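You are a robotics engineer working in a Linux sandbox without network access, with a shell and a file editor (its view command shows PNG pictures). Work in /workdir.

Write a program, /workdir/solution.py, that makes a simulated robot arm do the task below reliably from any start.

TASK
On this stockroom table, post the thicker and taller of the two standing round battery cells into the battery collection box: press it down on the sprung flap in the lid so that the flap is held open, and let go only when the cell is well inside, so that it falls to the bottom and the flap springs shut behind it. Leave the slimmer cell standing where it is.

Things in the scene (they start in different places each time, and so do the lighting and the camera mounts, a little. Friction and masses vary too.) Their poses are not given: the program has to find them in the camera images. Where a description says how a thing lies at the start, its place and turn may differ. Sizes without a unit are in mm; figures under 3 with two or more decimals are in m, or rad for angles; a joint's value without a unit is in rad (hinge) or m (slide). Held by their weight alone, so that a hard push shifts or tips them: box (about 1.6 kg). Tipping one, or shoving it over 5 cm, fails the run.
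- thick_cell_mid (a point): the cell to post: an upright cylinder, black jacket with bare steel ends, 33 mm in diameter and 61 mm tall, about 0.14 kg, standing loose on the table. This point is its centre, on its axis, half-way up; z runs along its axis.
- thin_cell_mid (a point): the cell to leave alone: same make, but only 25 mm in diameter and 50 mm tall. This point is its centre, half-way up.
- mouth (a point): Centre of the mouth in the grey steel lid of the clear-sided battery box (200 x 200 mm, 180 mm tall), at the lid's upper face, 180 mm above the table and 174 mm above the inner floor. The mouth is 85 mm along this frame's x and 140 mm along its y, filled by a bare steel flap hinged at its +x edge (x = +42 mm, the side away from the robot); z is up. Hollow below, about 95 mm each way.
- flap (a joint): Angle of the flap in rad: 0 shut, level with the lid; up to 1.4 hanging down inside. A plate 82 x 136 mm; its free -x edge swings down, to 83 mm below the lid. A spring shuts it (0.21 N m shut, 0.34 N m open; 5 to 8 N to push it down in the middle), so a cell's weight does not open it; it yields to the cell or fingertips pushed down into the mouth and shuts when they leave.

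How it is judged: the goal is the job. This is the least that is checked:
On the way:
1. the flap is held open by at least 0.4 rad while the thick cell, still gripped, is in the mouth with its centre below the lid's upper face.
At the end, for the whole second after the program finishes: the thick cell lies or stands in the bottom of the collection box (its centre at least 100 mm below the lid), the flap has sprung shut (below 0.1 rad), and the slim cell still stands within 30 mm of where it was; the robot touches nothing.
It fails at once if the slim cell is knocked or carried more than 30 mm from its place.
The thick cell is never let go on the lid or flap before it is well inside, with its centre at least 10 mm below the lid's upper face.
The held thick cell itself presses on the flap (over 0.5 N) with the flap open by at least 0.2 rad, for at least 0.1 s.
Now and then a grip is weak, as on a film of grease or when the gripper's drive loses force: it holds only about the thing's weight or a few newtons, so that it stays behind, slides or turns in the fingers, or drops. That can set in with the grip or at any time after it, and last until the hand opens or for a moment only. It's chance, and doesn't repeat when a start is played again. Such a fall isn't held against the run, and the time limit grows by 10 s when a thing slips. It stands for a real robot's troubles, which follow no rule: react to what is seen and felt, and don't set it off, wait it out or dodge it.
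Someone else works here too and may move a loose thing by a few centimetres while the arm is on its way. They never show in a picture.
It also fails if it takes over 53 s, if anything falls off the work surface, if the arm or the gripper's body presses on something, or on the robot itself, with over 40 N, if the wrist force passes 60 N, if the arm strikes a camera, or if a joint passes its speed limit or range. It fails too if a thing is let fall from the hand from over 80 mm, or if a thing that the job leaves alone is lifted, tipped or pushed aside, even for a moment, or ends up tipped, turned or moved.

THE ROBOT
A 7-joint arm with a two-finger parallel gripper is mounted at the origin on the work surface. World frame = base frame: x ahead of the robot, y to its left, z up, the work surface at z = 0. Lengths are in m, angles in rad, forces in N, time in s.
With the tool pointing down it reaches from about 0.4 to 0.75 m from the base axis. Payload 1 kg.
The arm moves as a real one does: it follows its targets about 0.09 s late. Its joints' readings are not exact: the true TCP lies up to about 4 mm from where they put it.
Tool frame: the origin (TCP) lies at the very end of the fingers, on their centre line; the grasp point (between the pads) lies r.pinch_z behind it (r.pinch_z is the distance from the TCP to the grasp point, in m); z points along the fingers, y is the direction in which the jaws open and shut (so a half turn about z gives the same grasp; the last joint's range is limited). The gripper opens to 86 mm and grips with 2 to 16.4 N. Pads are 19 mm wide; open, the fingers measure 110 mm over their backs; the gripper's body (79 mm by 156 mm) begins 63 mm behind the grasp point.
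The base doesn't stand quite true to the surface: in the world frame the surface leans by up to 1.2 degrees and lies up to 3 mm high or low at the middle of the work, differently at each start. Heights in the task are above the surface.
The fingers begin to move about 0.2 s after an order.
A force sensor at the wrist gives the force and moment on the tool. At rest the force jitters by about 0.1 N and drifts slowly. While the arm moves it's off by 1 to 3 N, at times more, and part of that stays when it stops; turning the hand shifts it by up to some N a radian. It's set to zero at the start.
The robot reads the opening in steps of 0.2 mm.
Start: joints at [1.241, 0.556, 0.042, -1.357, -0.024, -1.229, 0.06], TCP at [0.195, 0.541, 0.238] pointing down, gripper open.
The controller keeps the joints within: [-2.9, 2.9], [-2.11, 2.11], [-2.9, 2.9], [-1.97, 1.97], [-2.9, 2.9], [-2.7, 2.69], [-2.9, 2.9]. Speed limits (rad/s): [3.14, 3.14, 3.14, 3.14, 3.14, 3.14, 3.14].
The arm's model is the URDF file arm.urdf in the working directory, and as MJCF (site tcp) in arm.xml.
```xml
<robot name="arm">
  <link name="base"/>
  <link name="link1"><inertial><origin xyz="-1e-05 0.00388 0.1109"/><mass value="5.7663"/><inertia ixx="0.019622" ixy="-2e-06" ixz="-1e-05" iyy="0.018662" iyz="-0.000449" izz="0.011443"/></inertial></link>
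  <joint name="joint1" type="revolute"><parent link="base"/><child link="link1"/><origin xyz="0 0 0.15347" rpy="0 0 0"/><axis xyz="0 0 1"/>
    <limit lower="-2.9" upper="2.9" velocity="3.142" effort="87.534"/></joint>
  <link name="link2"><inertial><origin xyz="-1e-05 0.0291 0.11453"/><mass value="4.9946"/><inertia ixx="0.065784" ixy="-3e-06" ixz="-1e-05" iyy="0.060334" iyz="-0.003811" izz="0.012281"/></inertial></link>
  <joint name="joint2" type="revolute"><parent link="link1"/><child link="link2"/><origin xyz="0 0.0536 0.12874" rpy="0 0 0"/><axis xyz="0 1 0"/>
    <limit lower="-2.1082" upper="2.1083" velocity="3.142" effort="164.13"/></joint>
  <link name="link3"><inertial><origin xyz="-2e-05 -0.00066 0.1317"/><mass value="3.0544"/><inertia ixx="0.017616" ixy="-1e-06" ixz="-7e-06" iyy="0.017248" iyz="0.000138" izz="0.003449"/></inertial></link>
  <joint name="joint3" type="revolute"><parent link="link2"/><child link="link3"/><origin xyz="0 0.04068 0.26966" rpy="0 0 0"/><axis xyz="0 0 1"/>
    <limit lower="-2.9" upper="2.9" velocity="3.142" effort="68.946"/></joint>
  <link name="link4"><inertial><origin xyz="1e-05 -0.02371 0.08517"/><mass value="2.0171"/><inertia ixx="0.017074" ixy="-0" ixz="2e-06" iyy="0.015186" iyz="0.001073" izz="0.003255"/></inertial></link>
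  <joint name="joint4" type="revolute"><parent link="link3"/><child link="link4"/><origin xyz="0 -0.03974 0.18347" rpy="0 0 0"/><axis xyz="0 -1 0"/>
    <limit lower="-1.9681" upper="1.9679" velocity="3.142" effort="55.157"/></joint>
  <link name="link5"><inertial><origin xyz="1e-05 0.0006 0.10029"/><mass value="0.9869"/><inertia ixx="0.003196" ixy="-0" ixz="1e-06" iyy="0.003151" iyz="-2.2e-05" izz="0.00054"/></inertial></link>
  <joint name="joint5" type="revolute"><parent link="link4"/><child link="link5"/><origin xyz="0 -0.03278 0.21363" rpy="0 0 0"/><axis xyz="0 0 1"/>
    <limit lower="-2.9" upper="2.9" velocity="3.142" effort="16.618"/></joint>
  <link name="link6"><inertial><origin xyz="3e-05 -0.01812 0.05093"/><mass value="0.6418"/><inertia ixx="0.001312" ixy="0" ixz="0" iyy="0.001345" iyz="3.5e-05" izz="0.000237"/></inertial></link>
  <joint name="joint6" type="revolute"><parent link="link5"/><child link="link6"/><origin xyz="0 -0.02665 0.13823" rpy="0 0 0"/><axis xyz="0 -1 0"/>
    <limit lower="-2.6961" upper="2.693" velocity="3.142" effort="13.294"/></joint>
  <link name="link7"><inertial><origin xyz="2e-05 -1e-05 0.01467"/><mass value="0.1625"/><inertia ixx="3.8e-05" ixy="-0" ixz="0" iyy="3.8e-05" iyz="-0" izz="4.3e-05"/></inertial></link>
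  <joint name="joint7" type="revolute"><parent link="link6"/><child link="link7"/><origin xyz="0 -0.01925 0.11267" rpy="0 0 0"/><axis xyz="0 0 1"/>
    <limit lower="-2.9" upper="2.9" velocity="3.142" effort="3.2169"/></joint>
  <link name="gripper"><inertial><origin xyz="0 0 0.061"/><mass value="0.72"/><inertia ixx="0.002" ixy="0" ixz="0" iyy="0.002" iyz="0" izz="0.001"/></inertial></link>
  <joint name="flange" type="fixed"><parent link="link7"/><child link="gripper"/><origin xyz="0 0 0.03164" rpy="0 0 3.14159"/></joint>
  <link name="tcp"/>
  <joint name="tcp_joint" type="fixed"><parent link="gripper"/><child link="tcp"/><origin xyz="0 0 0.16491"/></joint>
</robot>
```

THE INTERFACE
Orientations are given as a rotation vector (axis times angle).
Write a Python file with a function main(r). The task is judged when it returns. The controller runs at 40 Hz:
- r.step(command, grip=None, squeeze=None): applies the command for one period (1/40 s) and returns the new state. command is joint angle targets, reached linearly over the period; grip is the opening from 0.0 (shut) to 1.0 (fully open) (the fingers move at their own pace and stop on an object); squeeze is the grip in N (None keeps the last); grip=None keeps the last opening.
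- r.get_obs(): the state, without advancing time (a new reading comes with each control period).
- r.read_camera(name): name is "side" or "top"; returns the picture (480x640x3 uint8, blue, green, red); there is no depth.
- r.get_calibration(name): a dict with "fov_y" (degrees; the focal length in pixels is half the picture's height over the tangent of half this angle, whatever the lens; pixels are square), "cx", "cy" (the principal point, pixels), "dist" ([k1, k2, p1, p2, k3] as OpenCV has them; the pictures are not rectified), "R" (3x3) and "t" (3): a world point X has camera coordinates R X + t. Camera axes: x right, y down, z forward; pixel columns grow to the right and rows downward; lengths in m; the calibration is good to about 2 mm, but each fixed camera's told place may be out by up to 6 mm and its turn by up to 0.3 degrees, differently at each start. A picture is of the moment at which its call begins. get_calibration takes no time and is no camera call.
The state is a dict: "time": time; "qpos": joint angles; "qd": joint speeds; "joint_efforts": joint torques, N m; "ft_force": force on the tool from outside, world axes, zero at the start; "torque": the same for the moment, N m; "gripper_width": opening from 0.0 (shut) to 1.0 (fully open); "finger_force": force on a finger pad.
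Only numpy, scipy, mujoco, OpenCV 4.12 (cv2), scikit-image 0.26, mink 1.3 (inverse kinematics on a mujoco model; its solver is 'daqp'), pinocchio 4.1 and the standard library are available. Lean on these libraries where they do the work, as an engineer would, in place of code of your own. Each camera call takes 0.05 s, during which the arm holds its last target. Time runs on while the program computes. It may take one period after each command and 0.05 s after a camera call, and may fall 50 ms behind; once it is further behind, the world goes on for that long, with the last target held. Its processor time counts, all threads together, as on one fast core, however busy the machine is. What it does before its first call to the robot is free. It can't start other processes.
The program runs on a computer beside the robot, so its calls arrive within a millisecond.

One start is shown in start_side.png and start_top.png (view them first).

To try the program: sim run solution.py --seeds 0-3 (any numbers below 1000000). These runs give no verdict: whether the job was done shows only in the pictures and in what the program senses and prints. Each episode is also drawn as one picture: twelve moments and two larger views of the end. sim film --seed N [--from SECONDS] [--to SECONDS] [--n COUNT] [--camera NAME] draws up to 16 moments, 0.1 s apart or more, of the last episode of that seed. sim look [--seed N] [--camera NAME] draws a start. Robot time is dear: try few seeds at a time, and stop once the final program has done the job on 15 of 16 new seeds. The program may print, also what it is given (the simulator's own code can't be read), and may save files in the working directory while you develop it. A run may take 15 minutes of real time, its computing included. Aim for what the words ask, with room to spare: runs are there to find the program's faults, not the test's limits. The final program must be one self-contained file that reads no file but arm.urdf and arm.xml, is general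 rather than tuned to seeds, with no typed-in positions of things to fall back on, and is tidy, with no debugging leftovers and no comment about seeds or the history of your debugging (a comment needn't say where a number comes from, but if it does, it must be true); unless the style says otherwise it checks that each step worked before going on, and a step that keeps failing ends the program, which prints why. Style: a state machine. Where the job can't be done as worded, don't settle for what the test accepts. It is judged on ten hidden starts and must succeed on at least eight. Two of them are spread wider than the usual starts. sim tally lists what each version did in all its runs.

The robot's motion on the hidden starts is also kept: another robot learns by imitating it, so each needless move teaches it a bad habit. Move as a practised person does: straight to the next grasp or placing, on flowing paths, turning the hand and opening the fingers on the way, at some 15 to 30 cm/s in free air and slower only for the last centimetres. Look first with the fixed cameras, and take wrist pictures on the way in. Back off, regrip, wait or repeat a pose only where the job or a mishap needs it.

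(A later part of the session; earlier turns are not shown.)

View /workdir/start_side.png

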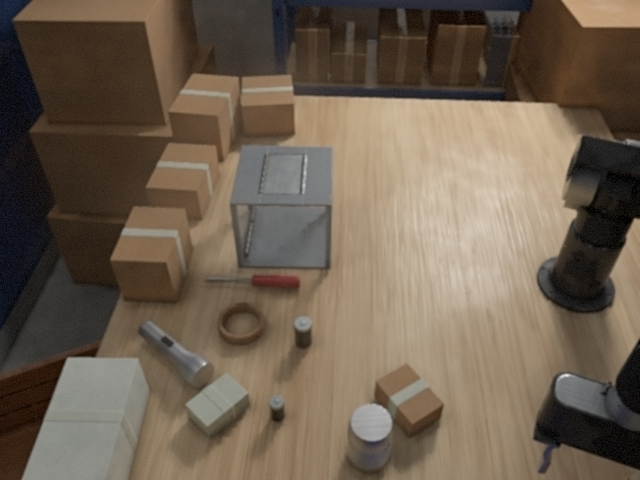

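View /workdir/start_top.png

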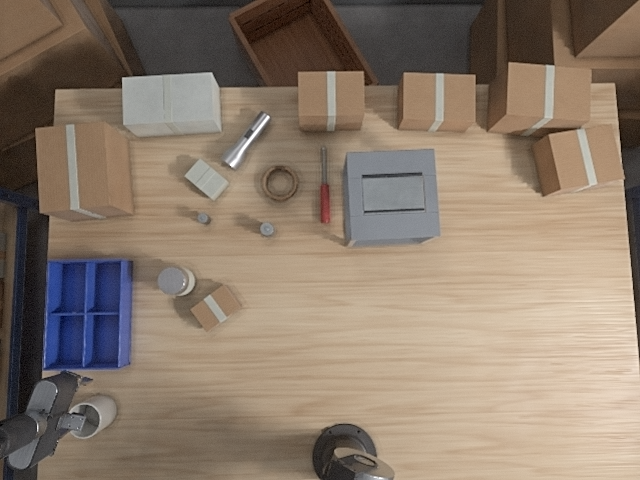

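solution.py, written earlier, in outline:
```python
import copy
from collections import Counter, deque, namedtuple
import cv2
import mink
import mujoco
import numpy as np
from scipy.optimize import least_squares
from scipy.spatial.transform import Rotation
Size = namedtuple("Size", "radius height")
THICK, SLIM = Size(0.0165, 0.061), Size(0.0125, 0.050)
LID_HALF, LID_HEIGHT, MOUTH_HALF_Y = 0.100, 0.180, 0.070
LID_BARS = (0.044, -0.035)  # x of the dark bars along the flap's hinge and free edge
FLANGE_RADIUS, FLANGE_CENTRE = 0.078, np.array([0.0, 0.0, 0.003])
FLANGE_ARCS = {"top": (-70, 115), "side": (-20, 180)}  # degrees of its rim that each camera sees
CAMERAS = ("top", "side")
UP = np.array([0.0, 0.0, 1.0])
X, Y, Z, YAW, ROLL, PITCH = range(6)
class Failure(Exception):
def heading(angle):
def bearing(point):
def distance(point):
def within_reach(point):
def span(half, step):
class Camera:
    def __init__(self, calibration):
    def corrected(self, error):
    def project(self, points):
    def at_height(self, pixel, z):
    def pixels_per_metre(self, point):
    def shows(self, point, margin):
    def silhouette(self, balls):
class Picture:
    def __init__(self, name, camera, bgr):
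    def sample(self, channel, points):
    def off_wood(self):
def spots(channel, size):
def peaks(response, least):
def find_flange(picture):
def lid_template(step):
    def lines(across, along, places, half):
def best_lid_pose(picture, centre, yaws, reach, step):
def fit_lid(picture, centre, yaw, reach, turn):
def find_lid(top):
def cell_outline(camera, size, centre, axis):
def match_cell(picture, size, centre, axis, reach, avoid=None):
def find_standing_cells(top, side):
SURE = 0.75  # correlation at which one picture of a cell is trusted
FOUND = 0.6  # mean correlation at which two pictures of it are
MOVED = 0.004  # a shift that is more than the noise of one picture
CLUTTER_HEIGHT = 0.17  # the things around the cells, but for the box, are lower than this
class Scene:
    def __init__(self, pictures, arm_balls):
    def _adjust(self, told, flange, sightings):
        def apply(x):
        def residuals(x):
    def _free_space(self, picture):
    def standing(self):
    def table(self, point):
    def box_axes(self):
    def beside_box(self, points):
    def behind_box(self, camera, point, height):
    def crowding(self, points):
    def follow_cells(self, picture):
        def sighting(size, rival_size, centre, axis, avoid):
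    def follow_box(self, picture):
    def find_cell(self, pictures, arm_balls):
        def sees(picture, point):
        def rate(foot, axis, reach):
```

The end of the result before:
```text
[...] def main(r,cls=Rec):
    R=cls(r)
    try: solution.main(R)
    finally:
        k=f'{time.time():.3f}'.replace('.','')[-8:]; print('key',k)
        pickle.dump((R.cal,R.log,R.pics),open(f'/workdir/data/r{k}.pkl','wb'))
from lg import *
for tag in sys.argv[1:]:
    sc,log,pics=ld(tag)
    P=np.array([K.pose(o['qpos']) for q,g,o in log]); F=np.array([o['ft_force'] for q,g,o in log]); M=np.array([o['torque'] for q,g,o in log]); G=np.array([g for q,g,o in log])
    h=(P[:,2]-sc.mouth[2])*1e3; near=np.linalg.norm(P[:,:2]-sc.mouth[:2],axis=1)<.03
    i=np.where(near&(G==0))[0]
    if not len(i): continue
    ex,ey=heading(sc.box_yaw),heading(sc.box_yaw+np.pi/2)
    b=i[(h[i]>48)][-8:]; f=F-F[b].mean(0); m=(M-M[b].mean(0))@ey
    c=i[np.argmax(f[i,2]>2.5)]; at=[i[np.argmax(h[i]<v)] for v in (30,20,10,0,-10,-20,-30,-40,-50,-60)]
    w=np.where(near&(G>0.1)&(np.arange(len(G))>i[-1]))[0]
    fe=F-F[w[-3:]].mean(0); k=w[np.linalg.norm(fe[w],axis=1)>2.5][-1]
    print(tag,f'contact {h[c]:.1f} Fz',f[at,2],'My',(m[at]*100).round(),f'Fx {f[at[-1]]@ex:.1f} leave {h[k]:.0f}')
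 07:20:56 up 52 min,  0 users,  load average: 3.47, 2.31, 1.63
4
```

```bash
cd /workdir && cat > dev/tm.py <<'P'
import sys,pickle,time; sys.path.insert(0,'/workdir')
import solution as S; from solution import *
import cProfile,pstats
K=Kinematics()
for tag in ['g_9','g_10']:
    cal,log,pics=pickle.load(open(f'/workdir/data/{tag}.pkl','rb'))
    pr=cProfile.Profile(); t=time.process_time(); w=time.time(); pr.enable()
    sc=Scene({n:Picture(n,Camera(cal[n]),im) for n,im,o in pics[:2]},K.balls(log[0][0]))
    pr.disable(); print(tag,time.process_time()-t,time.time()-w)
    if tag=='g_9': pstats.Stats(pr).sort_stats('tottime').print_stats(6)
P
for i in 1 2; do python3 dev/tm.py | grep -v '^$'; done; env | grep -i thread
```

```text
g_9 0.41677628200000005 0.41681671142578125
         78813 function calls (78741 primitive calls) in 0.417 seconds
   Ordered by: internal time
   List reduced from 405 to 6 due to restriction <6>
   ncalls  tottime  percall  cumtime  percall filename:lineno(function)
      112    0.087    0.001    0.087    0.001 {matchTemplate}
     2044    0.048    0.000    0.068    0.000 /workdir/solution.py:76(project)
        4    0.017    0.004    0.125    0.031 /workdir/solution.py:175(best_lid_pose)
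       63    0.016    0.000    0.116    0.002 /workdir/solution.py:230(match_cell)
      164    0.013    0.000    0.013    0.000 {split}
      124    0.013    0.000    0.013    0.000 {GaussianBlur}
g_10 0.4309229899999998 0.4309706687927246
g_9 0.379593579 0.3795969486236572
         78813 function calls (78741 primitive calls) in 0.379 seconds
   Ordered by: internal time
   List reduced from 405 to 6 due to restriction <6>
   ncalls  tottime  percall  cumtime  percall filename:lineno(function)
      112    0.081    0.001    0.081    0.001 {matchTemplate}
     2044    0.044    0.000    0.060    0.000 /workdir/solution.py:76(project)
        4    0.015    0.004    0.115    0.029 /workdir/solution.py:175(best_lid_pose)
       63    0.015    0.000    0.109    0.002 /workdir/solution.py:230(match_cell)
      124    0.013    0.000    0.013    0.000 {GaussianBlur}
      164    0.011    0.000    0.011    0.000 {split}
g_10 0.36146229499999993 0.3616204261779785
```

```bash
cd /workdir && cat > tprobe.py <<'P'
import sys,time,cProfile,pstats,pickle; sys.path.insert(0,'/workdir')
import solution as S
def main(r):
    K=S.Kinematics(); j=S.Job(r,K)
    pr=cProfile.Profile(); t=time.process_time(); pr.enable(); j.survey(); pr.disable()
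    print(time.process_time()-t, r.get_obs()['time'])
    pstats.Stats(pr).sort_stats('tottime').print_stats(5)
P
sim run tprobe.py --seeds 102 | grep -v '^ *$'
```

```text
seed 102: ran (1.64 s, 0.24 s of it while the program computed)
  peaks (forces smoothed over 0.04 s; joint_speed as a share of its limit): {'wrist_N': 0.89, 'joint_speed': 0.01}
  printed:
    0.654401898 0.3417
             76716 function calls (76652 primitive calls) in 5.568 seconds
       Ordered by: internal time
       List reduced from 409 to 5 due to restriction <5>
       ncalls  tottime  percall  cumtime  percall filename:lineno(function)
          304    4.914    0.016    4.914    0.016 {method 'recv_into' of '_socket.socket' objects}
          104    0.142    0.001    0.142    0.001 {matchTemplate}
         1997    0.073    0.000    0.104    0.000 /workdir/solution.py:76(project)
            4    0.028    0.007    0.207    0.052 /workdir/solution.py:175(best_lid_pose)
           56    0.024    0.000    0.176    0.003 /workdir/solution.py:230(match_cell)
1 run
```

```bash
cd /workdir && rm tprobe.py; sim run solution.py --seeds 104-107
```

```text
seed 104: ran (11.63 s, 1.21 s of it while the program computed)
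  peaks (forces smoothed over 0.04 s; joint_speed as a share of its limit): {'wrist_N': 6.59, 'joint_speed': 0.25}
  printed:
    Done: the cell is in the box and the flap has shut.
seed 105: ran (10.5 s, 0.2 s of it while the program computed)
  peaks (forces smoothed over 0.04 s; joint_speed as a share of its limit): {'wrist_N': 5.91, 'joint_speed': 0.19}; upsets: ['thick_cell was moved 29 mm at 1.5 s']
  printed:
    Done: the cell is in the box and the flap has shut.
seed 106: ran (11.06 s, 0.98 s of it while the program computed)
  peaks (forces smoothed over 0.04 s; joint_speed as a share of its limit): {'wrist_N': 6.56, 'joint_speed': 0.25}
  printed:
    Done: the cell is in the box and the flap has shut.
seed 107: ran (11.62 s, 1.15 s of it while the program computed)
  peaks (forces smoothed over 0.04 s; joint_speed as a share of its limit): {'wrist_N': 6.68, 'joint_speed': 0.24}
  printed:
    Done: the cell is in the box and the flap has shut.
seed 104 drawn, picture: /workdir/pics/film_66_104.png
seed 105 drawn, picture: /workdir/pics/film_66_105.png
seed 106 drawn, picture: /workdir/pics/film_66_106.png
seed 107 drawn, picture: /workdir/pics/film_66_107.png
4 run
```

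```bash
cd /workdir && (cat solution.py | sed '/^def main(r):/,$d'; cat <<'P'
def main(r):
    import time,resource,os
    j=Job(r,Kinematics())
    def stamp(n):
        u=resource.getrusage(resource.RUSAGE_SELF); print(n,f'proc {time.process_time():.2f} thread {time.thread_time():.2f} user {u.ru_utime:.2f} sys {u.ru_stime:.2f} flt {u.ru_minflt} sim',r.get_obs()['time'])
    stamp('start'); j.survey(); stamp('survey'); j.plan_grasp(); j.arm.step(); stamp('plan')
    j.scene.follow_cells(j.look('top')); j.arm.step(); stamp('follow')
P
) > tprobe.py; sim run tprobe.py --seeds 104-107 | grep -v peaks; rm tprobe.py
```

```text
seed 104: ran (1.64 s, 0.14 s of it while the program computed)
  printed:
    start proc 0.78 thread 0.78 user 0.71 sys 0.07 flt 15617 sim 0.0
    survey proc 1.19 thread 1.19 user 1.11 sys 0.08 flt 20057 sim 0.2417
    plan proc 1.20 thread 1.20 user 1.11 sys 0.08 flt 20062 sim 0.2667
    follow proc 1.25 thread 1.25 user 1.16 sys 0.09 flt 21793 sim 0.3417
seed 105: ran (1.61 s, 0.11 s of it while the program computed)
  printed:
    start proc 0.90 thread 0.90 user 0.78 sys 0.12 flt 15703 sim 0.0
    survey proc 1.54 thread 1.54 user 1.41 sys 0.13 flt 20144 sim 0.2083
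    plan proc 1.55 thread 1.55 user 1.42 sys 0.13 flt 20150 sim 0.2333
    follow proc 1.60 thread 1.60 user 1.46 sys 0.14 flt 21880 sim 0.3083
seed 106: ran (1.65 s, 0.15 s of it while the program computed)
  printed:
    start proc 0.69 thread 0.69 user 0.61 sys 0.08 flt 15562 sim 0.0
    survey proc 1.10 thread 1.10 user 1.01 sys 0.09 flt 20003 sim 0.25
    plan proc 1.12 thread 1.12 user 1.02 sys 0.09 flt 20009 sim 0.275
    follow proc 1.15 thread 1.15 user 1.05 sys 0.10 flt 21739 sim 0.35
seed 107: ran (1.56 s, 0.06 s of it while the program computed)
  printed:
    start proc 0.89 thread 0.89 user 0.80 sys 0.09 flt 15632 sim 0.0
    survey proc 1.24 thread 1.24 user 1.15 sys 0.09 flt 20073 sim 0.1583
    plan proc 1.25 thread 1.25 user 1.16 sys 0.09 flt 20079 sim 0.1833
    follow proc 1.28 thread 1.28 user 1.18 sys 0.10 flt 21855 sim 0.2583
seed 104 drawn, picture: /workdir/pics/film_70_104.png
seed 105 drawn, picture: /workdir/pics/film_70_105.png
seed 106 drawn, picture: /workdir/pics/film_70_106.png
seed 107 drawn, picture: /workdir/pics/film_70_107.png
4 run
```

```bash
cd /workdir && sim film --seed 103 --from 0 --to 3 --n 16 --camera side
```

```text
picture: /workdir/pics/part_2_103.png
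```

View /workdir/pics/part_2_103.png

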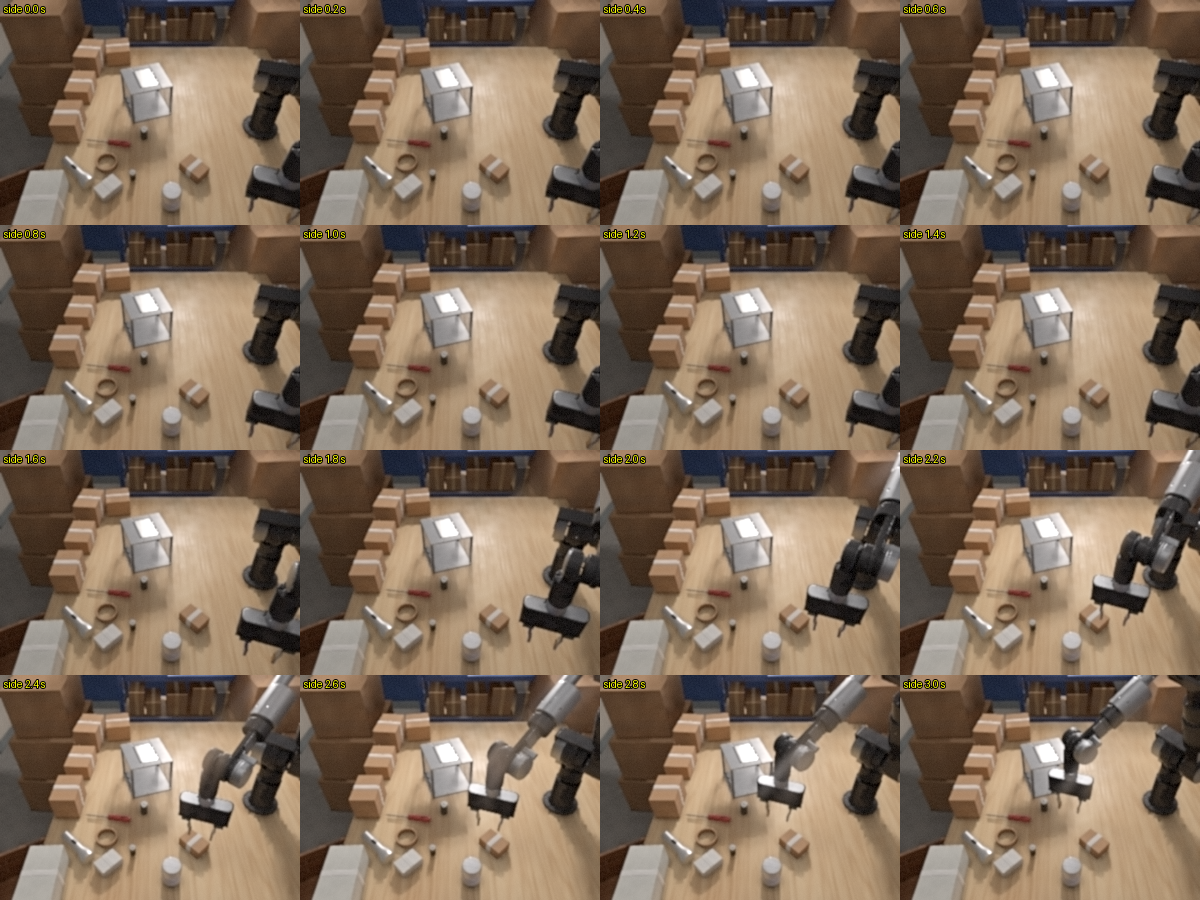

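```bash
cd /workdir && python3 - <<'P'
import pickle,glob,numpy as np
for f in sorted(glob.glob('data/[a-g]_*.pkl')):
    c,log,p=pickle.load(open(f,'rb')); t=np.array([o['time'] for q,g,o in log]); print(f[5:-4],round(t[0],2),round(np.diff(t[:300]).max(),2),end=' | ')
P
echo; sim run solution.py --seeds 108-111
```

```text
a_0 0.5 0.08 | a_1 0.48 0.08 | a_10 0.21 0.08 | a_11 0.72 0.08 | a_12 0.21 0.08 | a_13 0.22 0.08 | a_14 0.26 0.08 | a_15 0.69 0.12 | a_2 0.35 0.08 | a_3 0.38 0.08 | a_4 1.17 0.08 | a_5 1.07 0.08 | a_6 0.94 0.08 | a_7 1.2 0.08 | a_8 0.22 0.08 | a_9 0.21 0.08 | b_4 0.38 0.34 | b_5 0.48 0.23 | b_6 0.53 0.08 | b_7 0.44 0.12 | c_4 0.57 0.38 | c_5 0.41 0.53 | c_6 0.33 0.42 | c_7 0.56 0.5 | d_4 0.24 0.54 | d_5 0.23 0.67 | d_6 0.24 0.38 | d_7 0.26 0.4 | e_5 0.12 0.47 | e_6 0.23 0.08 | e_7 0.24 0.23 | e_8 0.22 0.08 | f_10 0.24 0.08 | f_7 0.25 0.47 | f_8 0.24 0.08 | f_9 0.25 0.08 | g_10 0.18 0.15 | g_11 0.43 0.08 | g_7 0.18 0.56 | g_9 0.24 0.08 | 
seed 108: ran (10.72 s, 0.82 s of it while the program computed)
  peaks (forces smoothed over 0.04 s; joint_speed as a share of its limit): {'wrist_N': 6.71, 'joint_speed': 0.27}; upsets: ['thick_cell was moved 27 mm at 2.6 s']
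  printed:
    Done: the cell is in the box and the flap has shut.
seed 109: ran (11.54 s, 0.94 s of it while the program computed)
  peaks (forces smoothed over 0.04 s; joint_speed as a share of its limit): {'wrist_N': 6.68, 'joint_speed': 0.19}
  printed:
    Done: the cell is in the box and the flap has shut.
seed 110: ran (11.23 s, 1.53 s of it while the program computed)
  peaks (forces smoothed over 0.04 s; joint_speed as a share of its limit): {'wrist_N': 6.61, 'joint_speed': 0.23}
  printed:
    Done: the cell is in the box and the flap has shut.
seed 111: ran (10.7 s, 0.88 s of it while the program computed)
  peaks (forces smoothed over 0.04 s; joint_speed as a share of its limit): {'wrist_N': 6.57, 'joint_speed': 0.26}
  printed:
    Done: the cell is in the box and the flap has shut.
seed 108 drawn, picture: /workdir/pics/film_74_108.png
seed 109 drawn, picture: /workdir/pics/film_74_109.png
seed 110 drawn, picture: /workdir/pics/film_74_110.png
seed 111 drawn, picture: /workdir/pics/film_74_111.png
4 run
```

```bash
cd /workdir && sim run solution.py --seeds 112-115; python3 - <<'P'
import cv2,glob,numpy as np,re
def f(s):
    c=[p for p in glob.glob(f'pics/film_*_{s}.png') if not re.search(r'film_(70|6[2-5])_',p) or s>111]
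    c=sorted(c,key=lambda p:int(p.split('_')[1])); return c[0]
for k,seeds in enumerate([range(100,108),range(108,116)]):
    tiles=[]
    for s in seeds:
        p=f(s); print(p); im=cv2.imread(p); t=im[675:,600:].copy(); cv2.putText(t,str(s),(520,30),0,1,(0,255,255),2); tiles.append(t[40:,40:560])
    cv2.imwrite(f'pics/end{k}.png',np.vstack([np.hstack(tiles[:4]),np.hstack(tiles[4:])]))
P
sim tally
```

```text
seed 112: ran (10.64 s, 0.79 s of it while the program computed)
  peaks (forces smoothed over 0.04 s; joint_speed as a share of its limit): {'wrist_N': 6.16, 'joint_speed': 0.25}
  printed:
    Done: the cell is in the box and the flap has shut.
seed 113: ran (10.14 s, 0.24 s of it while the program computed)
  peaks (forces smoothed over 0.04 s; joint_speed as a share of its limit): {'wrist_N': 7.16, 'joint_speed': 0.21}
  printed:
    Done: the cell is in the box and the flap has shut.
seed 114: ran (11.02 s, 0.72 s of it while the program computed)
  peaks (forces smoothed over 0.04 s; joint_speed as a share of its limit): {'wrist_N': 7.15, 'joint_speed': 0.24}
  printed:
    Done: the cell is in the box and the flap has shut.
seed 115: ran (10.16 s, 0.21 s of it while the program computed)
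  peaks (forces smoothed over 0.04 s; joint_speed as a share of its limit): {'wrist_N': 6.4, 'joint_speed': 0.29}
  printed:
    Done: the cell is in the box and the flap has shut.
seed 112 drawn, picture: /workdir/pics/film_78_112.png
seed 113 drawn, picture: /workdir/pics/film_78_113.png
seed 114 drawn, picture: /workdir/pics/film_78_114.png
seed 115 drawn, picture: /workdir/pics/film_78_115.png
4 run
pics/film_61_100.png
pics/film_61_101.png
pics/film_61_102.png
pics/film_61_103.png
pics/film_66_104.png
pics/film_66_105.png
pics/film_66_106.png
pics/film_66_107.png
pics/film_74_108.png
pics/film_74_109.png
pics/film_74_110.png
pics/film_74_111.png
pics/film_78_112.png
pics/film_78_113.png
pics/film_78_114.png
pics/film_78_115.png
version 1, probe.py: 16 runs, on seeds 0-15; peak wrist force 2 N, highest fall 0 mm, largest shift of a thing to be left alone 0 mm
version 2, explore.py: 1 runs, on seeds 7; peak wrist force 7 N, highest fall 56 mm, largest shift of a thing to be left alone 0 mm
version 3, rec.py: 16 runs, on seeds 0-15; peak wrist force 18 N, highest fall 56 mm, largest shift of a thing to be left alone 0 mm
version 4, fault.py: 8 runs, on seeds 4-7; peak wrist force 32 N, highest fall 110 mm, largest shift of a thing to be left alone 1 mm
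version 5, fault.py: 4 runs, on seeds 4-7; peak wrist force 62 N, highest fall 176 mm, largest shift of a thing to be left alone 0 mm
version 6, fault.py: 4 runs, on seeds 5-8; peak wrist force 11 N, highest fall 169 mm, largest shift of a thing to be left alone 0 mm
version 7, fault.py: 4 runs, on seeds 7-10; peak wrist force 38 N, highest fall 153 mm, largest shift of a thing to be left alone 0 mm
version 8, fault.py: 4 runs, on seeds 7,9-11; peak wrist force 24 N, highest fall 183 mm, largest shift of a thing to be left alone 0 mm
version 9, solution.py as it stands: 16 runs, on seeds 100-115; peak wrist force 7 N, highest fall 58 mm, largest shift of a thing to be left alone 0 mm
version 10, tprobe.py: 1 runs, on seeds 102; peak wrist force 1 N, highest fall 0 mm, largest shift of a thing to be left alone 0 mm
version 11, tprobe.py: 4 runs, on seeds 104-107; peak wrist force 2 N, highest fall 0 mm, largest shift of a thing to be left alone 0 mm
```

View /workdir/pics/end0.png

View /workdir/pics/end1.png

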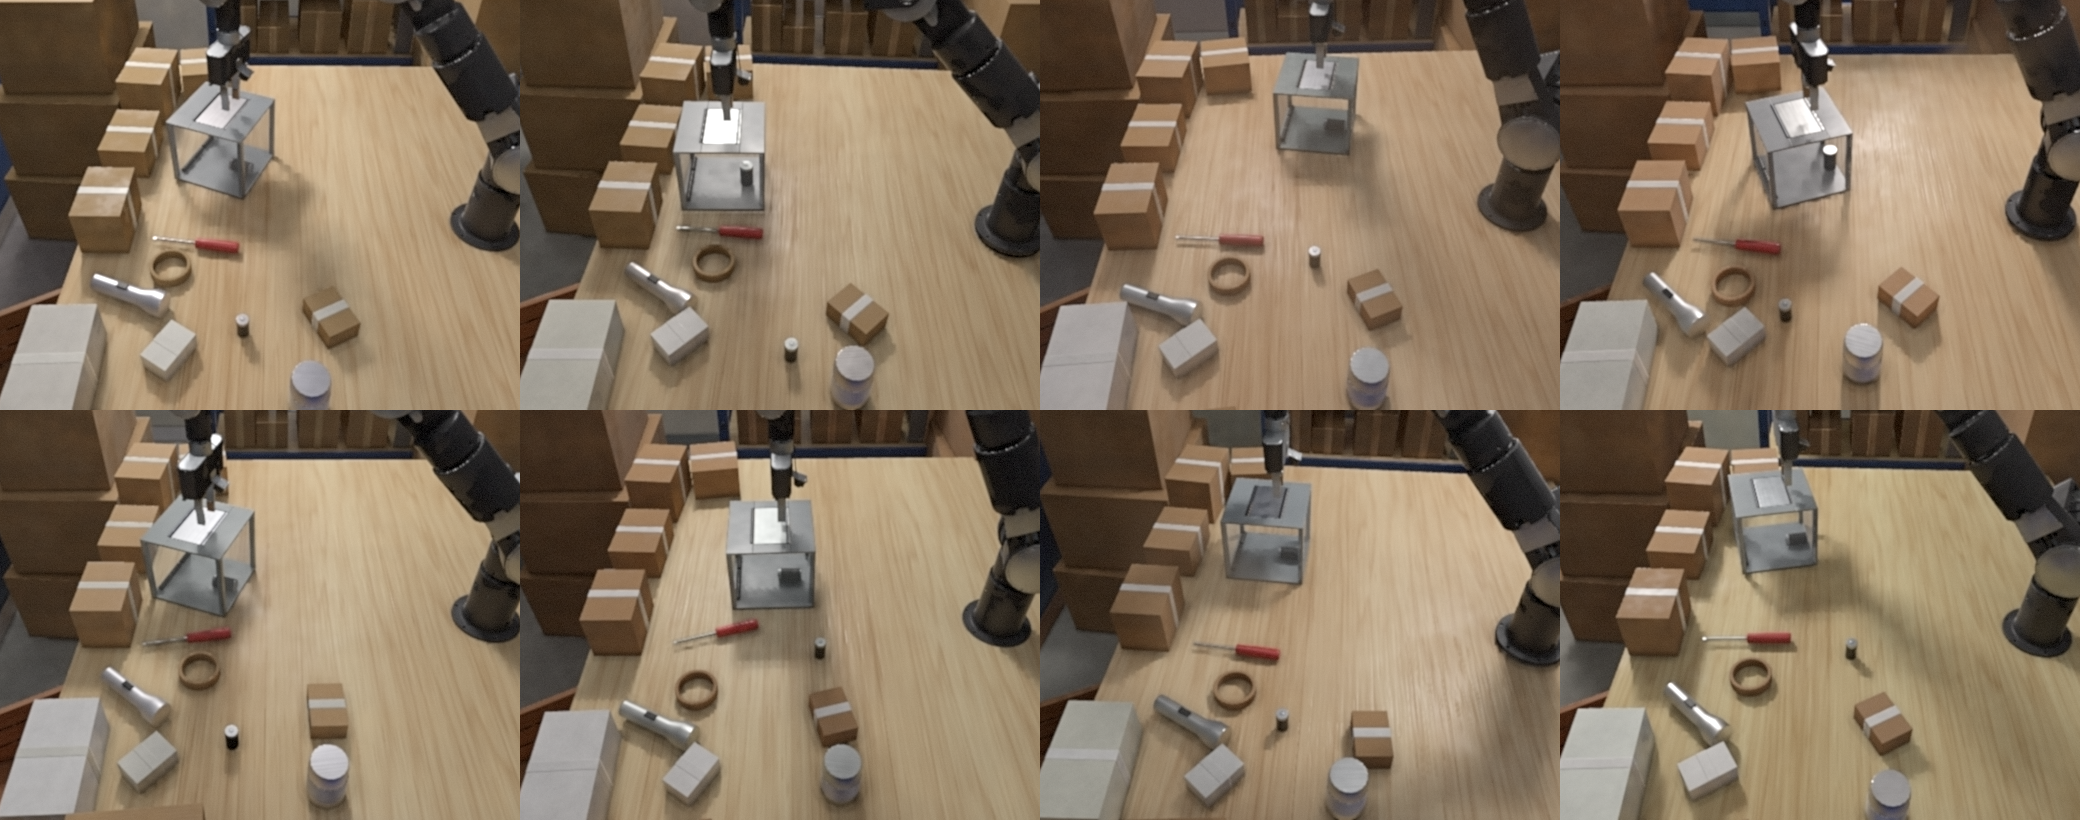

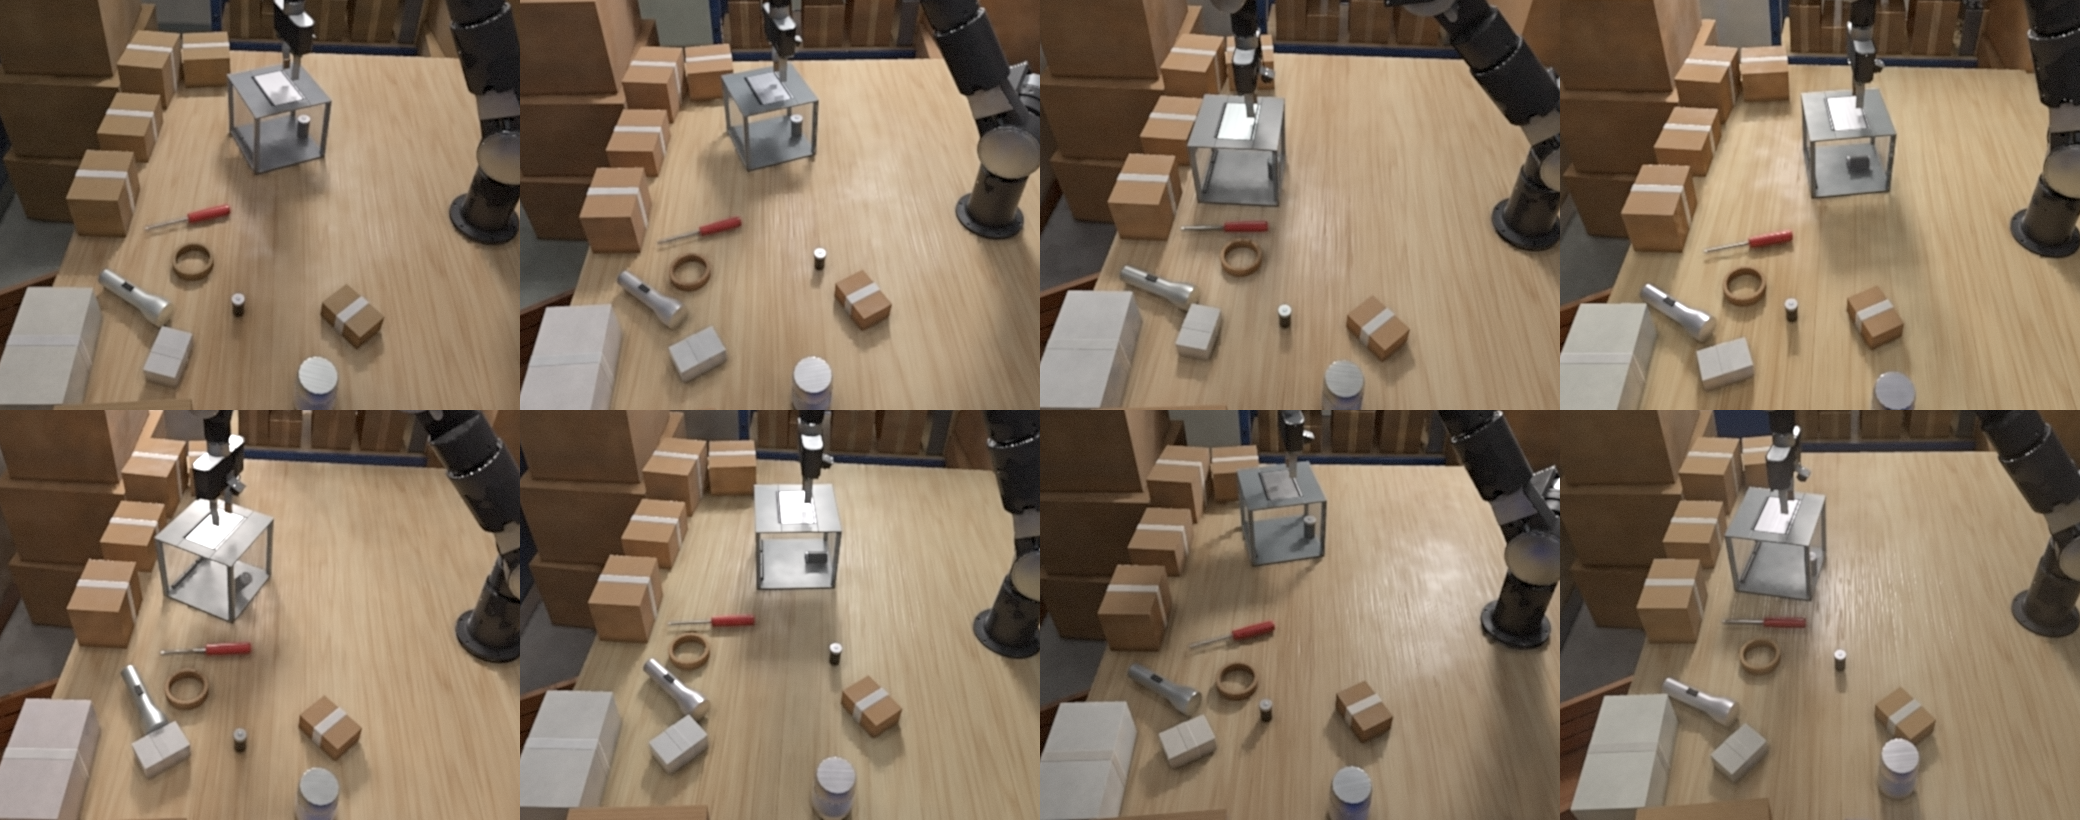

